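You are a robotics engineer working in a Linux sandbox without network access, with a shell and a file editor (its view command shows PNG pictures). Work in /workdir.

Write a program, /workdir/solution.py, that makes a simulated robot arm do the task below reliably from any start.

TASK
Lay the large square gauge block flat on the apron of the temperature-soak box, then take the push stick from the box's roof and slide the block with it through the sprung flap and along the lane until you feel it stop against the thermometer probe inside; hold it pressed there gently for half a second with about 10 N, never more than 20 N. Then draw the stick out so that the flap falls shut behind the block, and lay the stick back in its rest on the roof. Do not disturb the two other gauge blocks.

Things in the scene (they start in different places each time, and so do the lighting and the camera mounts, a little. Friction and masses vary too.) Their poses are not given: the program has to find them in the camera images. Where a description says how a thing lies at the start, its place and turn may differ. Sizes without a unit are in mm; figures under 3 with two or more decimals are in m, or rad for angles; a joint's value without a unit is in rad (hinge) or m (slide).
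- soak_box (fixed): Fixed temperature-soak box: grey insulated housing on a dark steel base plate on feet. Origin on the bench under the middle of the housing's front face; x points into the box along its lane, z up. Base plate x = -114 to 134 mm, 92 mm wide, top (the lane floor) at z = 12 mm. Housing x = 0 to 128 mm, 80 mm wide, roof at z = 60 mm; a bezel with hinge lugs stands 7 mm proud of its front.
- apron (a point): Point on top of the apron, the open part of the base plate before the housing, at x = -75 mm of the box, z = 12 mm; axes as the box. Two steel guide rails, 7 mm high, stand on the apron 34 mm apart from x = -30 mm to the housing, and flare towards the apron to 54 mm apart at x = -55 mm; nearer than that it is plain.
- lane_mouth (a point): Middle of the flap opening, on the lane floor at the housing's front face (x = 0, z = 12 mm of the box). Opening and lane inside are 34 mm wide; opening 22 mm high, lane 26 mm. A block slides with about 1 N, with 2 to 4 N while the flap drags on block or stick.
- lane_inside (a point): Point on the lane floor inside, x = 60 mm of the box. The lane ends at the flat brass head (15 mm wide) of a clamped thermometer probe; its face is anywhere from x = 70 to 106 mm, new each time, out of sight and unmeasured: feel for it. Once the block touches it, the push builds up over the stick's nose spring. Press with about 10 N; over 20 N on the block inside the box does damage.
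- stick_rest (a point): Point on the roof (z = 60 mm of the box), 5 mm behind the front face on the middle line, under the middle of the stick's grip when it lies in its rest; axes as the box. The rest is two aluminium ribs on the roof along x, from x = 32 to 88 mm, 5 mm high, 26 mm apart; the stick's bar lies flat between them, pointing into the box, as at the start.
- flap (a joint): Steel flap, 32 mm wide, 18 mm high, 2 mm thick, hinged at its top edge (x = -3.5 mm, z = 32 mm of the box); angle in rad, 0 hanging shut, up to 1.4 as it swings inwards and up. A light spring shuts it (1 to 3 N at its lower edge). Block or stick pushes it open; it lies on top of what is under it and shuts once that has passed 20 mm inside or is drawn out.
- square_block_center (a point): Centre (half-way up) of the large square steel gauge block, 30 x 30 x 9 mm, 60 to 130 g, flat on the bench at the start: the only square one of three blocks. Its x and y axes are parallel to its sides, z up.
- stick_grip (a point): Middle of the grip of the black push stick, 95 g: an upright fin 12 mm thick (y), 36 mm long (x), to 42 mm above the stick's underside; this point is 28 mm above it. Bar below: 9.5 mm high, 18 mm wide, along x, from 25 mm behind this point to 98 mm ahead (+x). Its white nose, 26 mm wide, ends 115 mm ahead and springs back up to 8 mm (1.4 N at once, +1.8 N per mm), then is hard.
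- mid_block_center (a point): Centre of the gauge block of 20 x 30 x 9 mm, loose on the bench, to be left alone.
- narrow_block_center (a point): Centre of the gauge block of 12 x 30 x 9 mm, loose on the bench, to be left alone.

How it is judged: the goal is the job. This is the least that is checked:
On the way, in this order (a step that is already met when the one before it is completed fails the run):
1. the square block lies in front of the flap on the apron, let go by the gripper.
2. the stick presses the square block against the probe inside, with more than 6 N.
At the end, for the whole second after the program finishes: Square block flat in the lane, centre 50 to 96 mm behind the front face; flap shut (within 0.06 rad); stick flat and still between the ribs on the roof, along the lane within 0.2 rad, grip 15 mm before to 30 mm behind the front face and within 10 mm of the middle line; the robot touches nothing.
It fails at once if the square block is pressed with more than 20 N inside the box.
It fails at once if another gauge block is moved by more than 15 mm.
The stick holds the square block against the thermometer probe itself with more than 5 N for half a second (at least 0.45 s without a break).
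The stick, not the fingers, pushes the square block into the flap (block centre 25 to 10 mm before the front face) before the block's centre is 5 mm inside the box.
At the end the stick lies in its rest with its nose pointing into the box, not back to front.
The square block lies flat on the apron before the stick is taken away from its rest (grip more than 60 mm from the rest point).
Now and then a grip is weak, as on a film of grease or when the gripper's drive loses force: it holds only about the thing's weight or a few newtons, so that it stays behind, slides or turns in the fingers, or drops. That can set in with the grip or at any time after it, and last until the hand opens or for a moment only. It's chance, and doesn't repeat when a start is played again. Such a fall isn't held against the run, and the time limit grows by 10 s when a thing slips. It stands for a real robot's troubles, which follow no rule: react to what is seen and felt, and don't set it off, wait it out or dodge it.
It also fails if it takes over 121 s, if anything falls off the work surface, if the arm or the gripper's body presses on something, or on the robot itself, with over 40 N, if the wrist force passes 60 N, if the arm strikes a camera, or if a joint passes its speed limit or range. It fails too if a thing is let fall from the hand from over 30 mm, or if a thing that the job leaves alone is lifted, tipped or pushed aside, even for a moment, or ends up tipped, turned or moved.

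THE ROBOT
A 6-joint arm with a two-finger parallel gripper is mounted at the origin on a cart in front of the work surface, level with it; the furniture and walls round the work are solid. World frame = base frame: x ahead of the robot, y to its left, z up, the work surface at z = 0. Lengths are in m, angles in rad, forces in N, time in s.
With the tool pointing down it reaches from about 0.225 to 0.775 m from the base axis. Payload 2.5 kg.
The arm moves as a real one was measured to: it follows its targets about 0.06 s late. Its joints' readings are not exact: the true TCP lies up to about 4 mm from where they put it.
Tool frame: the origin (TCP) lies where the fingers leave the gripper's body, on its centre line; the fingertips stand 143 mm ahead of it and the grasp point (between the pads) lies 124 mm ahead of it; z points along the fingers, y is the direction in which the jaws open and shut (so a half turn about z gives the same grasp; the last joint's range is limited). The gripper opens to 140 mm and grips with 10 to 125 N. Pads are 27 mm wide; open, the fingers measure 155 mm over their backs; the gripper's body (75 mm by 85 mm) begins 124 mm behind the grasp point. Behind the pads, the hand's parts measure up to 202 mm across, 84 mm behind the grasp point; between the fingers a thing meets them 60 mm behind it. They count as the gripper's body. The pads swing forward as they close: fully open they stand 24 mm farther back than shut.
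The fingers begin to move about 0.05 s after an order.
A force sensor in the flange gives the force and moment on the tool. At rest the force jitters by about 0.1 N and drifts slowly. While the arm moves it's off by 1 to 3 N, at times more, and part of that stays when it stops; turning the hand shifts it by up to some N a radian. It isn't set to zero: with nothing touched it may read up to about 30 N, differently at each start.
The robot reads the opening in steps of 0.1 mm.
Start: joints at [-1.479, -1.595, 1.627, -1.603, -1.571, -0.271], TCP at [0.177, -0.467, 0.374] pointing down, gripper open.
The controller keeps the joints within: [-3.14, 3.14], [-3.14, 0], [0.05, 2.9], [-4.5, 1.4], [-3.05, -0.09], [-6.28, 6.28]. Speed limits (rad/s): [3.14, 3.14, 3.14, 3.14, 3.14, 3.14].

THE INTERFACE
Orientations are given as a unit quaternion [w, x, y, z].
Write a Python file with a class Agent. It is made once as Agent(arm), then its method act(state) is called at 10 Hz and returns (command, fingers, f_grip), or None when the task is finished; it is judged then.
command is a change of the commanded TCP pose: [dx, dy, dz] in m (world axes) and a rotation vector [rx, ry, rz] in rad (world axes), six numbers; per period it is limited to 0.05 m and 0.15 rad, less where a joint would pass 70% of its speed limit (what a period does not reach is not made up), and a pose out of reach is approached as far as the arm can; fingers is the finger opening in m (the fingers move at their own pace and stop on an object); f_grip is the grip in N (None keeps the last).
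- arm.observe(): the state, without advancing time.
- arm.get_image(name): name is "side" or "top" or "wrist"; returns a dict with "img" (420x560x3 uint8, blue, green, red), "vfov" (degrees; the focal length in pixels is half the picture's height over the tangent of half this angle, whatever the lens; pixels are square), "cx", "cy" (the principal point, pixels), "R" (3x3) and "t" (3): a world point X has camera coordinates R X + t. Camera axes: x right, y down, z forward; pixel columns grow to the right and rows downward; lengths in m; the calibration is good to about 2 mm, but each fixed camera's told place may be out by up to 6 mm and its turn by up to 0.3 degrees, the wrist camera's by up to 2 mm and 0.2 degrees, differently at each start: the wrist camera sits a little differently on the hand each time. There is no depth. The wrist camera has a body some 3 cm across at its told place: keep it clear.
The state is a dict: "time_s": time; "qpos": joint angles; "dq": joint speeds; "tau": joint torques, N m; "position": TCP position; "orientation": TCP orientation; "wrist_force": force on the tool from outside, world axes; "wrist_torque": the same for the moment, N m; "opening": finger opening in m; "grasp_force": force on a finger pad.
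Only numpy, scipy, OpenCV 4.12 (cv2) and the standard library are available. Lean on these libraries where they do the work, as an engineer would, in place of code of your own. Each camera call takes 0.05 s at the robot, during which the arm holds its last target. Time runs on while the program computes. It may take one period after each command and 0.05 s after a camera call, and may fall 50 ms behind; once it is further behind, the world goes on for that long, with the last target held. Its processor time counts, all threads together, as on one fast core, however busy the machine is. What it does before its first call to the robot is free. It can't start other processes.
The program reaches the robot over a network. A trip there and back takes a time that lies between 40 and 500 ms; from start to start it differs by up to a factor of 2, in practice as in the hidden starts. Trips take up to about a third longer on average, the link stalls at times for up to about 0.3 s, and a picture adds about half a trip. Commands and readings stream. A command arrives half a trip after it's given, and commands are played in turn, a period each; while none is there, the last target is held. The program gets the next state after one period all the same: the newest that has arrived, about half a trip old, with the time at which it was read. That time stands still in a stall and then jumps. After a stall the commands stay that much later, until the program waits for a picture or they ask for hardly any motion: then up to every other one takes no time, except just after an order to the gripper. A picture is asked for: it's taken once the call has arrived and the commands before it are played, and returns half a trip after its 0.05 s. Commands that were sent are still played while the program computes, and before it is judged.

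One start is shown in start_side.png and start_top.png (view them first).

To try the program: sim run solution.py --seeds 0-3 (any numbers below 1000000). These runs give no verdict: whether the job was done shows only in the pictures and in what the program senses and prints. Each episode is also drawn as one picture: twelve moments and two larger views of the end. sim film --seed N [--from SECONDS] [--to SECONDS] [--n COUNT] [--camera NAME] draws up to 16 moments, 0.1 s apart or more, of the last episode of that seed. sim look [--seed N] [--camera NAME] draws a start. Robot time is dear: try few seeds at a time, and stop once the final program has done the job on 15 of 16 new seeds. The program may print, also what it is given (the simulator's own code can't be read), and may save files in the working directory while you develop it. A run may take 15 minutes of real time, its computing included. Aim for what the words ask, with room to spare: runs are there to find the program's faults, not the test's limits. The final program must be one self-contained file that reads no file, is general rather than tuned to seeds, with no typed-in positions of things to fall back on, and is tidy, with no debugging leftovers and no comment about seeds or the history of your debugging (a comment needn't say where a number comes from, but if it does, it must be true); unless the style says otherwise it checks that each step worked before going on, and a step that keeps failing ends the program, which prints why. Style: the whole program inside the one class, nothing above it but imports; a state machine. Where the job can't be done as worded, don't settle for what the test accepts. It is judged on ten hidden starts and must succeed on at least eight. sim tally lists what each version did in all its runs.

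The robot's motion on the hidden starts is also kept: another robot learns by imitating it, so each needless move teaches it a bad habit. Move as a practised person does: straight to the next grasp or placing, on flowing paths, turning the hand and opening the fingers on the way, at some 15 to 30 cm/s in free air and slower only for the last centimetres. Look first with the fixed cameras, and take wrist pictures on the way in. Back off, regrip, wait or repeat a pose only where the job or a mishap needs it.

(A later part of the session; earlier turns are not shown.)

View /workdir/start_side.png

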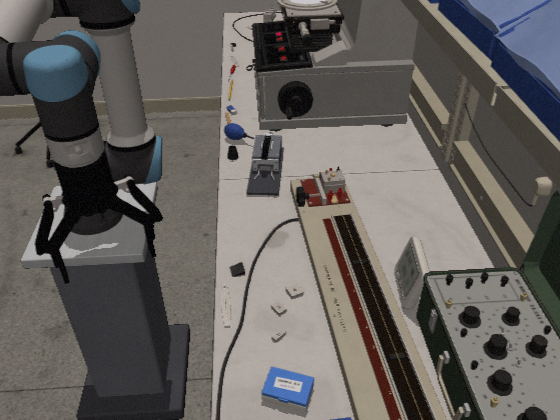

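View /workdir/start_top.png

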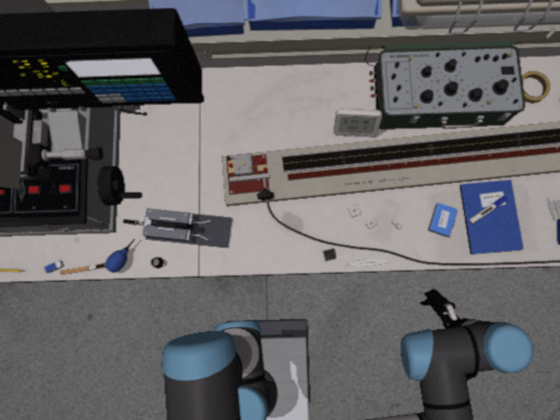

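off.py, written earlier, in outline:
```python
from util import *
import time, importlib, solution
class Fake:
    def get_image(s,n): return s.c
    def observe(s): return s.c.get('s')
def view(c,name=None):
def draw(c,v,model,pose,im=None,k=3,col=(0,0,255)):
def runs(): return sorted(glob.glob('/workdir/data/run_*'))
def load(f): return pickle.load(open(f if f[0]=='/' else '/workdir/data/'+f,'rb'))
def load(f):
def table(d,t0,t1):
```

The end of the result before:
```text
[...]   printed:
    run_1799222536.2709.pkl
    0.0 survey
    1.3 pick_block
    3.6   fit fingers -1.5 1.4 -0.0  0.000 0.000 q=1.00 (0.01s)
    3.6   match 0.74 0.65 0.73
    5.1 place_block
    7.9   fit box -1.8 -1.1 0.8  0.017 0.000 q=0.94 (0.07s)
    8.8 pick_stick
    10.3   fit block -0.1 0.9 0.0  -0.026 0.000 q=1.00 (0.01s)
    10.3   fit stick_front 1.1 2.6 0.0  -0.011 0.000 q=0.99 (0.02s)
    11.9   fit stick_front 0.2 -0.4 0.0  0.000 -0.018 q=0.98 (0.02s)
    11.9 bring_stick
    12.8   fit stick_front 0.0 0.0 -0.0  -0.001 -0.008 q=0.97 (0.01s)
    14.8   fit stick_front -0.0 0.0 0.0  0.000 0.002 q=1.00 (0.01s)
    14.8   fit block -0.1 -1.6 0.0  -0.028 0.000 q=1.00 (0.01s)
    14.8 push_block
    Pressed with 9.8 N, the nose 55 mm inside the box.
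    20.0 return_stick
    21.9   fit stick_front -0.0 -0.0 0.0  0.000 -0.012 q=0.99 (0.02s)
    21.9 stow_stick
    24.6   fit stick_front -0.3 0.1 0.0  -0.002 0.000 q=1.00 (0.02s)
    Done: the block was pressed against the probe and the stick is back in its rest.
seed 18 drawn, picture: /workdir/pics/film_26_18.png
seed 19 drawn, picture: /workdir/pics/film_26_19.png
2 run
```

View /workdir/pics/film_26_18.png

```bash
cd /workdir; python3 -c "
from off import *
d=load('run_1799222536.3252.pkl'); table(d,16,29); sheet(d)"
```

View /workdir/o1.png

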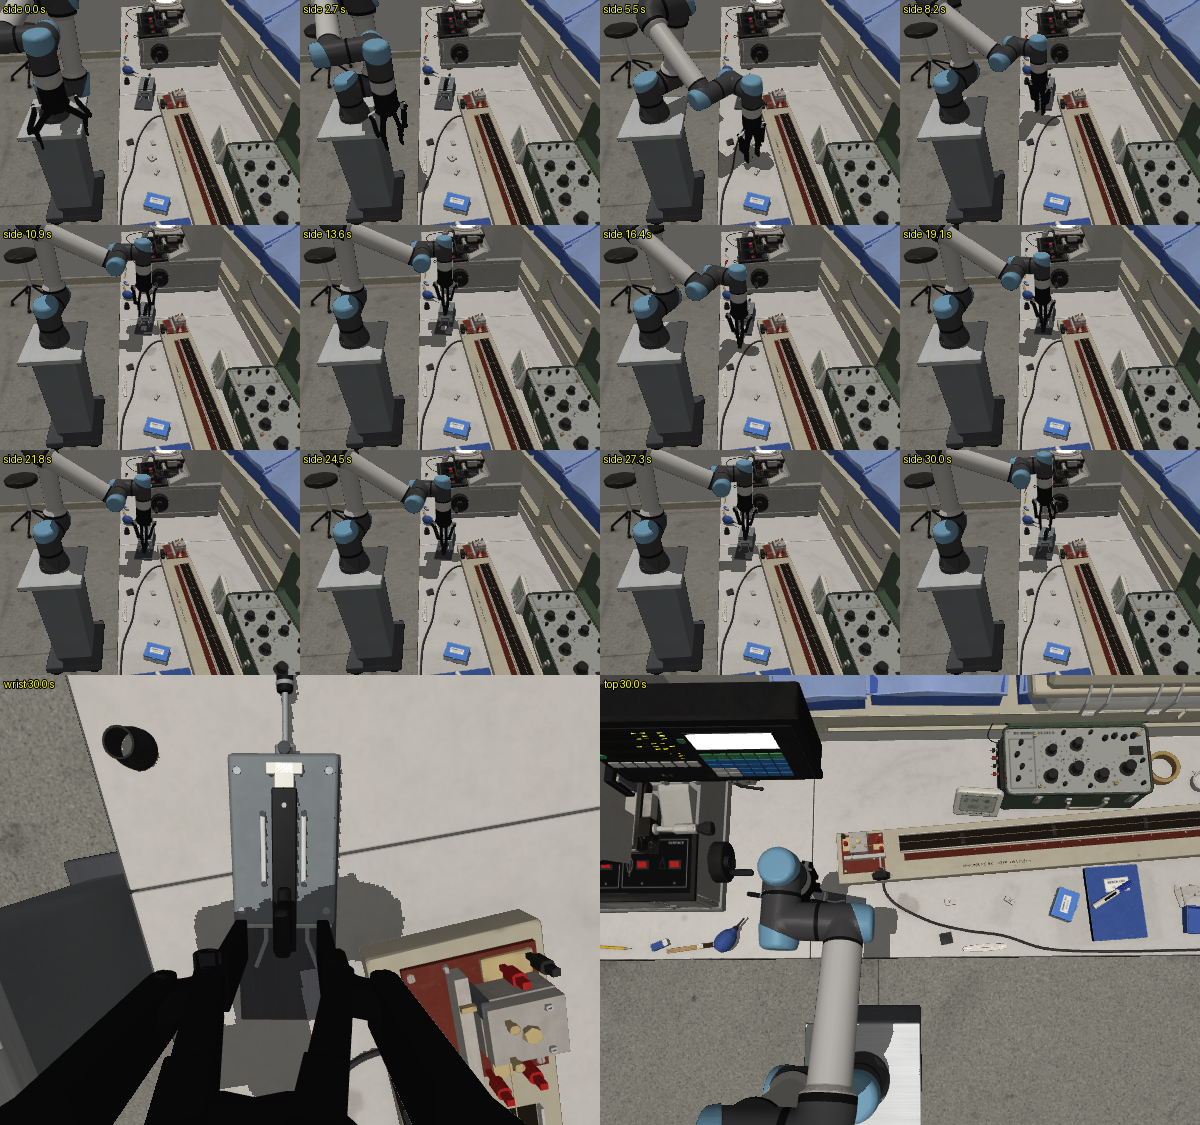

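```text
16.39 cmd  -214.8    0.0   30.0  at  -216.0    0.1   29.9  F   0.0   0.0   0.0  M  0.00  0.00  0.00  op  10.9/  0 g 27.3
16.51 cmd  -211.8   -0.0   30.0  at  -216.0    0.1   29.9  F   0.0   0.2  -0.1  M -0.00 -0.00 -0.00  op  10.9/  0 g 27.3
16.61 cmd  -207.8   -0.0   30.0  at  -216.0    0.1   29.9  F  -0.1   0.2  -0.4  M  0.00  0.01  0.01  op   9.3/  0 g 65.2
16.72 cmd  -203.7    0.0   30.0  at  -215.8    0.1   29.9  F  -0.5  -0.2  -0.1  M -0.00  0.04  0.00  op   9.3/  0 g 65.2
16.80 cmd  -199.1   -0.0   30.0  at  -215.1    0.1   29.9  F  -0.3   0.1  -0.7  M -0.01 -0.02 -0.00  op   9.3/  0 g 65.2
16.92 cmd  -193.5    0.0   30.0  at  -213.0    0.1   29.9  F  -0.3   0.3  -0.8  M -0.02 -0.00  0.00  op   9.3/  0 g 65.2
17.02 cmd  -187.5    0.0   30.0  at  -209.4    0.1   29.9  F  -0.2   0.5  -0.1  M -0.01  0.00 -0.01  op   9.3/  0 g 65.2
17.12 cmd  -181.4   -0.0   30.0  at  -205.3    0.1   29.9  F  -0.5   0.2  -0.2  M -0.01 -0.01  0.00  op   9.3/  0 g 65.2
17.22 cmd  -175.3    0.0   30.0  at  -200.9    0.1   29.9  F  -0.8   0.4  -0.4  M -0.01  0.06 -0.00  op   9.3/  0 g 65.2
17.31 cmd  -169.3    0.0   30.0  at  -196.1    0.1   29.9  F  -1.0   0.8  -0.7  M -0.02  0.06 -0.01  op   9.3/  0 g 65.2
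17.42 cmd  -163.2    0.0   30.0  at  -189.8    0.0   30.0  F  -0.5  -0.2  -0.3  M -0.01  0.05  0.01  op   9.3/  0 g 65.2
17.49 cmd  -157.1    0.0   30.0  at  -185.2    0.1   29.9  F  -0.5  -0.3  -1.3  M -0.02  0.04  0.01  op   9.3/  0 g 65.2
17.62 cmd  -151.1   -0.0   30.0  at  -177.7    0.1   29.9  F   0.2   0.4  -0.7  M -0.01  0.05  0.00  op   9.3/  0 g 65.2
17.69 cmd  -145.0    0.0   30.0  at  -173.1    0.1   29.9  F  -0.9   0.3  -0.4  M -0.01  0.05  0.00  op   9.3/  0 g 65.2
17.82 cmd  -138.9   -0.0   30.0  at  -165.5    0.1   29.9  F  -0.2   0.5  -0.6  M -0.01  0.05  0.02  op   9.3/  0 g 65.2
17.92 cmd  -132.9    0.0   30.0  at  -159.5    0.1   29.9  F  -0.7  -0.1  -1.2  M -0.02  0.04  0.01  op   9.3/  0 g 65.2
17.99 cmd  -126.8    0.0   30.0  at  -154.9    0.1   29.9  F  -0.9  -0.0  -0.7  M -0.02  0.05 -0.00  op   9.3/  0 g 65.2
18.11 cmd  -120.7   -0.0   30.0  at  -148.0    0.0   30.0  F  -2.5   0.3   0.5  M  0.00  0.66  0.02  op   9.3/  0 g 65.2
18.21 cmd  -114.7    0.0   30.0  at  -142.1    0.0   30.0  F  -2.8   0.2   0.2  M -0.02  0.76  0.01  op   9.3/  0 g 65.3
18.31 cmd  -108.6    0.0   30.0  at  -136.0    0.0   30.0  F  -2.5   0.4  -0.4  M -0.02  0.61 -0.00  op   9.3/  0 g 65.3
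18.42 cmd  -102.5   -0.0   30.0  at  -129.2    0.0   29.9  F  -1.6   0.3  -0.6  M -0.01  0.28  0.01  op   9.3/  0 g 65.2
18.51 cmd   -96.5    0.0   30.0  at  -123.7    0.0   29.9  F  -1.3   0.0  -0.3  M -0.02  0.28  0.01  op   9.3/  0 g 65.2
18.62 cmd   -90.5   -0.0   30.0  at  -117.1    0.0   29.9  F  -1.2  -0.1   0.2  M -0.00  0.29  0.01  op   9.3/  0 g 65.2
18.72 cmd   -85.4    0.0   30.0  at  -111.1    0.0   30.0  F  -1.7   0.0  -0.7  M -0.01  0.27  0.01  op   9.3/  0 g 65.2
18.81 cmd   -82.2    0.0   30.0  at  -105.6    0.1   29.9  F  -2.2   0.3  -2.3  M -0.03  0.74  0.00  op   9.3/  0 g 65.2
18.92 cmd   -80.1    0.0   30.0  at   -98.9    0.2   29.8  F  -1.2   0.2  -2.7  M -0.04  0.40 -0.00  op   9.3/  0 g 65.1
19.01 cmd   -78.6    0.0   30.0  at   -93.4    0.2   29.8  F  -0.4   0.1  -2.2  M -0.02  0.40 -0.00  op   9.3/  0 g 65.1
19.12 cmd   -78.0    0.0   30.0  at   -87.6    0.2   29.8  F  -2.1  -0.3  -2.5  M -0.03  0.69  0.01  op   9.3/  0 g 65.1
19.21 cmd   -78.0    0.0   30.0  at   -83.8    0.2   29.8  F  -0.6   0.5  -3.0  M -0.03  0.36 -0.00  op   9.3/  0 g 65.1
19.32 cmd   -76.7   -0.0   30.0  at   -81.0    0.2   29.8  F  -1.2  -0.3  -2.7  M -0.02  0.37  0.01  op   9.3/  0 g 65.1
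19.42 cmd   -75.4   -0.0   30.0  at   -79.3    0.3   29.8  F  -1.2   0.4  -2.7  M -0.02  0.38  0.02  op   9.3/  0 g 65.1
19.50 cmd   -74.1    0.0   30.0  at   -78.5    0.3   29.8  F  -1.4   0.0  -2.7  M -0.03  0.36  0.02  op   9.3/  0 g 65.1
19.61 cmd   -72.8    0.0   30.0  at   -78.1    0.3   29.8  F  -1.4   0.2  -2.7  M -0.03  0.36  0.03  op   9.3/  0 g 65.1
19.71 cmd   -71.6   -0.0   30.0  at   -77.5    0.2   29.8  F  -1.5   0.1  -2.6  M -0.03  0.39  0.02  op   9.3/  0 g 65.1
19.82 cmd   -70.3    0.0   30.0  at   -76.1    0.2   29.8  F  -1.0   0.6  -2.8  M -0.04  0.38  0.00  op   9.3/  0 g 65.1
19.91 cmd   -69.0    0.0   30.0  at   -74.9    0.2   29.8  F  -1.2   0.3  -2.6  M -0.03  0.38  0.00  op   9.3/  0 g 65.1
20.00 cmd   -67.7    0.0   30.0  at   -73.7    0.3   29.8  F  -1.1   0.1  -2.8  M -0.03  0.36  0.01  op   9.3/  0 g 65.1
20.12 cmd   -66.4   -0.0   30.0  at   -72.2    0.3   29.7  F  -1.1   0.0  -2.5  M -0.03  0.37  0.01  op   9.3/  0 g 65.1
20.21 cmd   -65.2   -0.0   30.0  at   -71.1    0.2   29.8  F  -1.3   0.0  -2.8  M -0.02  0.36  0.01  op   9.3/  0 g 65.1
20.32 cmd   -63.9    0.0   30.0  at   -69.7    0.3   29.8  F  -1.3  -0.4  -2.9  M -0.03  0.36  0.01  op   9.3/  0 g 65.1
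20.42 cmd   -62.6    0.0   30.0  at   -68.4    0.2   29.8  F  -0.8  -0.1  -2.6  M -0.03  0.36  0.02  op   9.3/  0 g 65.1
20.51 cmd   -61.3    0.0   30.0  at   -67.2    0.3   29.8  F  -1.0  -0.1  -2.5  M -0.03  0.36  0.01  op   9.3/  0 g 65.1
20.60 cmd   -60.0    0.0   30.0  at   -66.0    0.3   29.7  F  -0.9   0.4  -2.9  M -0.02  0.35  0.00  op   9.3/  0 g 65.1
20.71 cmd   -58.7    0.0   30.0  at   -64.6    0.2   29.8  F  -0.8   0.4  -2.6  M -0.02  0.35  0.00  op   9.3/  0 g 65.1
20.79 cmd   -57.5   -0.0   30.0  at   -63.5    0.3   29.7  F  -1.2   0.2  -2.9  M -0.02  0.34  0.01  op   9.3/  0 g 65.1
20.91 cmd   -56.2   -0.0   30.0  at   -62.0    0.3   29.8  F  -1.4   0.4  -3.0  M -0.04  0.34  0.01  op   9.3/  0 g 65.1
21.01 cmd   -54.9   -0.0   30.0  at   -60.8    0.2   29.8  F  -1.1   0.6  -3.3  M -0.04  0.34  0.01  op   9.3/  0 g 65.1
21.11 cmd   -53.6    0.0   30.0  at   -59.5    0.2   29.8  F  -0.9  -0.1  -3.3  M -0.04  0.32  0.01  op   9.3/  0 g 65.1
21.22 cmd   -52.3    0.0   30.0  at   -58.1    0.2   29.8  F  -1.3   0.5  -3.3  M -0.03  0.33  0.02  op   9.3/  0 g 65.1
21.31 cmd   -51.0   -0.0   30.0  at   -57.0    0.2   29.8  F  -0.8   0.2  -2.3  M -0.03  0.32  0.01  op   9.3/  0 g 65.1
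21.40 cmd   -49.8    0.0   30.0  at   -55.8    0.2   29.8  F  -1.3   0.0  -3.0  M -0.03  0.32  0.02  op   9.3/  0 g 65.1
21.51 cmd   -48.5   -0.0   30.0  at   -54.4    0.3   29.7  F  -1.0   0.5  -2.8  M -0.02  0.33  0.00  op   9.3/  0 g 65.1
21.62 cmd   -47.2   -0.0   30.0  at   -53.0    0.3   29.7  F  -1.0   0.4  -2.9  M -0.03  0.32  0.01  op   9.3/  0 g 65.1
21.69 cmd   -46.0   -0.0   30.0  at   -52.0    0.2   29.8  F  -0.9   0.2  -2.6  M -0.02  0.33  0.00  op   9.3/  0 g 65.1
21.82 cmd   -44.7    0.0   30.0  at   -50.4    0.3   29.7  F  -1.2  -0.3  -2.2  M -0.02  0.33  0.01  op   9.3/  0 g 65.1
21.91 cmd   -43.4    0.0   30.0  at   -49.3    0.3   29.7  F  -0.9   0.2  -2.8  M -0.03  0.31  0.00  op   9.3/  0 g 65.1
22.02 cmd   -42.1   -0.0   30.0  at   -47.8    0.2   29.8  F  -1.2   0.0  -2.9  M -0.03  0.32  0.00  op   9.3/  0 g 65.1
22.12 cmd   -40.8   -0.0   30.0  at   -46.6    0.2   29.7  F  -1.2   0.4  -3.0  M -0.03  0.30  0.02  op   9.3/  0 g 65.1
22.22 cmd   -39.5   -0.0   30.0  at   -45.3    0.2   29.8  F  -1.3   0.3  -2.7  M -0.03  0.30  0.01  op   9.3/  0 g 65.1
22.30 cmd   -38.3   -0.0   30.0  at   -44.3    0.3   29.7  F  -1.3   0.1  -3.1  M -0.03  0.31  0.02  op   9.3/  0 g 65.1
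22.42 cmd   -37.0   -0.0   30.0  at   -42.7    0.3   29.8  F  -0.6   0.3  -2.5  M -0.03  0.30  0.01  op   9.3/  0 g 65.1
22.52 cmd   -35.7    0.0   30.0  at   -41.4    0.2   29.8  F  -0.9   0.4  -2.7  M -0.03  0.30  0.01  op   9.3/  0 g 65.1
22.61 cmd   -35.3    0.0   30.0  at   -40.5    0.2   29.8  F  -3.6   0.8  -2.5  M  0.05  1.15  0.03  op   9.3/  0 g 65.1
22.69 cmd   -35.2   -0.0   30.0  at   -39.6    0.2   29.8  F  -5.3   0.5  -2.4  M  0.08  1.61  0.05  op   9.3/  0 g 65.1
22.81 cmd   -35.0   -0.0   30.0  at   -38.4    0.2   29.8  F  -7.2   0.8  -1.5  M  0.11  2.28  0.07  op   9.3/  0 g 65.2
22.92 cmd   -34.8   -0.0   30.0  at   -37.3    0.1   29.8  F  -8.7   0.8  -1.2  M  0.16  2.92  0.09  op   9.3/  0 g 65.2
23.02 cmd   -34.8    0.0   30.0  at   -36.7    0.1   29.8  F -10.0   0.8  -1.0  M  0.17  3.23  0.10  op   9.3/  0 g 65.2
23.11 cmd   -34.7   -0.0   30.0  at   -36.5    0.1   29.8  F -10.2   0.9  -1.1  M  0.19  3.32  0.10  op   9.3/  0 g 65.2
23.22 cmd   -34.9   -0.0   30.0  at   -36.4    0.1   29.8  F -10.9   0.7  -0.9  M  0.20  3.39  0.12  op   9.3/  0 g 65.3
23.30 cmd   -34.9   -0.0   30.0  at   -36.2    0.1   29.8  F -11.1   0.7  -1.2  M  0.22  3.47  0.11  op   9.3/  0 g 65.3
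23.40 cmd   -34.8   -0.0   30.0  at   -36.2    0.1   29.8  F -11.0   1.0  -0.8  M  0.22  3.52  0.12  op   9.3/  0 g 65.3
23.50 cmd   -34.7   -0.0   30.0  at   -36.1    0.1   29.8  F -10.8   1.0  -0.9  M  0.22  3.52  0.12  op   9.3/  0 g 65.3
23.62 cmd   -34.8   -0.0   30.0  at   -36.2    0.1   29.8  F -10.7   1.1  -0.9  M  0.18  3.41  0.10  op   9.3/  0 g 65.3
23.72 cmd   -36.2   -0.0   30.0  at   -36.2    0.1   29.8  F -10.7   0.7  -0.9  M  0.15  3.38  0.09  op   9.3/  0 g 65.3
23.81 cmd   -40.4    0.0   30.0  at   -36.2    0.1   29.8  F -10.7   1.0  -0.9  M  0.15  3.44  0.09  op   9.3/  0 g 65.3
23.92 cmd   -48.0    0.0   30.0  at   -36.1    0.1   29.8  F -11.2   0.9  -0.7  M  0.21  3.53  0.11  op   9.3/  0 g 65.3
24.01 cmd   -58.2    0.0   30.0  at   -36.2    0.1   29.8  F -10.5   0.8  -1.1  M  0.19  3.42  0.09  op   9.3/  0 g 65.3
24.10 cmd   -69.2    0.0   30.0  at   -36.7    0.1   29.8  F  -9.2   0.9  -1.5  M  0.02  2.91  0.04  op   9.3/  0 g 65.2
24.21 cmd   -80.3    0.0   30.0  at   -39.3    0.1   29.8  F  -4.5  -0.1  -2.9  M -0.10  1.56 -0.02  op   9.3/  0 g 65.0
24.31 cmd   -91.3   -0.0   30.0  at   -44.5    0.3   29.7  F   0.3   1.0  -2.7  M -0.02 -0.09 -0.00  op   9.3/  0 g 65.0
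24.40 cmd  -102.3    0.0   30.0  at   -52.6    0.3   29.7  F   1.0   0.2  -3.4  M -0.02 -0.04 -0.02  op   9.3/  0 g 65.0
24.52 cmd  -113.3    0.0   30.0  at   -65.0    0.3   29.7  F   0.1   0.8  -3.2  M -0.03  0.01 -0.01  op   9.3/  0 g 65.0
24.61 cmd  -123.8   -0.0   30.9  at   -75.2    0.3   29.7  F  -0.1   0.9  -3.2  M -0.04  0.04  0.01  op   9.3/  0 g 65.0
24.72 cmd  -130.8   -0.0   37.5  at   -87.1    0.3   29.7  F   0.1  -0.1  -3.0  M -0.04  0.06 -0.01  op   9.3/  0 g 65.0
24.82 cmd  -132.9    0.0   52.0  at   -98.1    0.2   29.8  F   9.1  -0.9  -7.3  M -0.25 -2.22 -0.08  op   9.3/  0 g 64.4
24.91 cmd  -133.0    0.0   69.5  at  -108.3    0.2   29.8  F  -0.1  -0.2  -2.6  M -0.03  0.50 -0.00  op   9.3/  0 g 65.0
25.01 cmd  -133.0    0.0   82.6  at  -119.1    0.2   30.3  F  -1.2  -0.1  -1.0  M -0.01  0.40 -0.01  op   9.3/  0 g 65.2
25.09 cmd  -133.0    0.0   87.6  at  -126.4    0.3   33.1  F  -0.9   0.2  -0.9  M -0.00  0.02  0.00  op   9.3/  0 g 65.2
25.22 cmd  -133.0    0.0   88.0  at  -132.2    0.3   46.1  F  -1.1   0.2  -1.2  M -0.04  0.01 -0.02  op   9.3/  0 g 65.2
25.31 cmd  -132.5    0.0   88.0  at  -133.1    0.1   61.1  F   0.3   0.2  -1.1  M -0.03 -0.00 -0.00  op   9.3/  0 g 65.2
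25.90 cmd  -126.9    0.0   88.0  at  -133.0    0.1   87.9  F  -0.1   0.3  -0.4  M -0.01 -0.02 -0.00  op   9.3/  0 g 65.2
25.99 cmd  -112.2    0.0   88.0  at  -133.0    0.1   87.9  F  -0.2   0.2  -0.6  M -0.01 -0.01 -0.00  op   9.3/  0 g 65.2
26.09 cmd   -92.6    0.0   88.0  at  -133.0    0.1   87.9  F  -0.4   0.4  -0.7  M -0.01  0.01 -0.00  op   9.3/  0 g 65.2
26.20 cmd   -72.5    0.0   88.0  at  -132.4    0.1   87.9  F  -1.4   0.7  -0.0  M -0.02  0.20 -0.00  op   9.3/  0 g 65.2
26.28 cmd   -52.4    0.0   88.0  at  -128.7    0.0   87.9  F   0.2   1.1  -0.0  M -0.02 -0.10  0.00  op   9.3/  0 g 65.2
26.40 cmd   -32.3   -0.0   88.0  at  -115.7    0.0   87.9  F   0.1  -0.0  -0.2  M  0.06 -0.12  0.02  op   9.3/  0 g 65.2
26.50 cmd   -12.9    0.0   87.8  at   -98.6   -0.1   87.9  F   0.2   0.9  -0.8  M -0.02  0.02 -0.01  op   9.3/  0 g 65.2
26.60 cmd     0.4    0.0   86.5  at   -78.6   -0.0   87.9  F  -1.5   1.2  -1.2  M -0.02 -0.02  0.00  op   9.3/  0 g 65.2
26.69 cmd     4.8    0.0   83.3  at   -60.1   -0.1   88.0  F  -1.3   0.1  -0.9  M -0.03 -0.01  0.01  op   9.3/  0 g 65.2
26.80 cmd     5.0    0.0   79.5  at   -38.3   -0.0   87.9  F  -0.4  -0.2  -0.9  M -0.03 -0.04 -0.00  op   9.3/  0 g 65.2
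26.89 cmd     5.0    0.0   76.5  at   -20.3    0.0   87.8  F  -0.1  -0.8  -0.9  M -0.03 -0.03  0.00  op   9.3/  0 g 65.2
27.00 cmd     5.0    0.0   75.4  at    -3.5    0.0   86.8  F   1.7   0.7  -0.7  M -0.04 -0.25  0.01  op   9.3/  0 g 65.2
27.10 cmd     5.0    0.0   75.3  at     3.6    0.1   84.2  F   0.3   0.6  -0.6  M -0.04 -0.15 -0.00  op   9.3/  0 g 65.2
27.20 cmd     5.0    0.0   75.3  at     5.0    0.1   80.5  F  -0.7   0.2  -1.3  M -0.03 -0.04  0.01  op   9.3/ 44 g 65.2
27.28 cmd     5.0    0.0   75.3  at     5.0    0.1   77.8  F  -0.7   0.8  -0.7  M -0.02 -0.02  0.01  op   9.3/ 44 g 65.2
27.39 cmd     5.0    0.0   75.6  at     5.0    0.2   75.6  F  -0.3   0.3  -0.8  M -0.02 -0.03  0.01  op   9.3/ 44 g 65.2
27.48 cmd     5.0    0.0   79.1  at     5.0    0.1   75.3  F  -0.3   0.3   0.9  M  0.05 -0.04  0.01  op   9.3/ 44 g 65.5
27.60 cmd     5.0    0.0   88.7  at     5.0    0.0   75.3  F  -0.2   0.3   0.2  M -0.02 -0.06  0.00  op  25.4/ 44 g  0.0
27.69 cmd     5.0    0.0  101.6  at     5.0    0.0   75.3  F  -0.5  -0.0   0.3  M -0.02 -0.06  0.00  op  43.7/ 44 g  0.0
27.78 cmd     5.0    0.0  111.2  at     5.0    0.0   75.4  F  -0.3   0.1   0.1  M -0.01 -0.06  0.01  op  44.0/ 44 g  0.0
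27.90 cmd     5.0    0.0  114.7  at     5.0    0.1   78.0  F   0.2  -0.3  -0.6  M -0.05 -0.06  0.01  op  44.0/ 44 g  0.0
27.98 cmd     5.0    0.0  115.0  at     5.0    0.2   83.3  F   0.6  -0.4  -0.5  M -0.02 -0.06 -0.00  op  44.0/ 44 g  0.0
28.08 cmd     5.0    0.0  115.0  at     5.0    0.1   95.4  F  -0.4   0.5  -0.1  M -0.02 -0.07 -0.00  op  44.0/ 44 g  0.0
```

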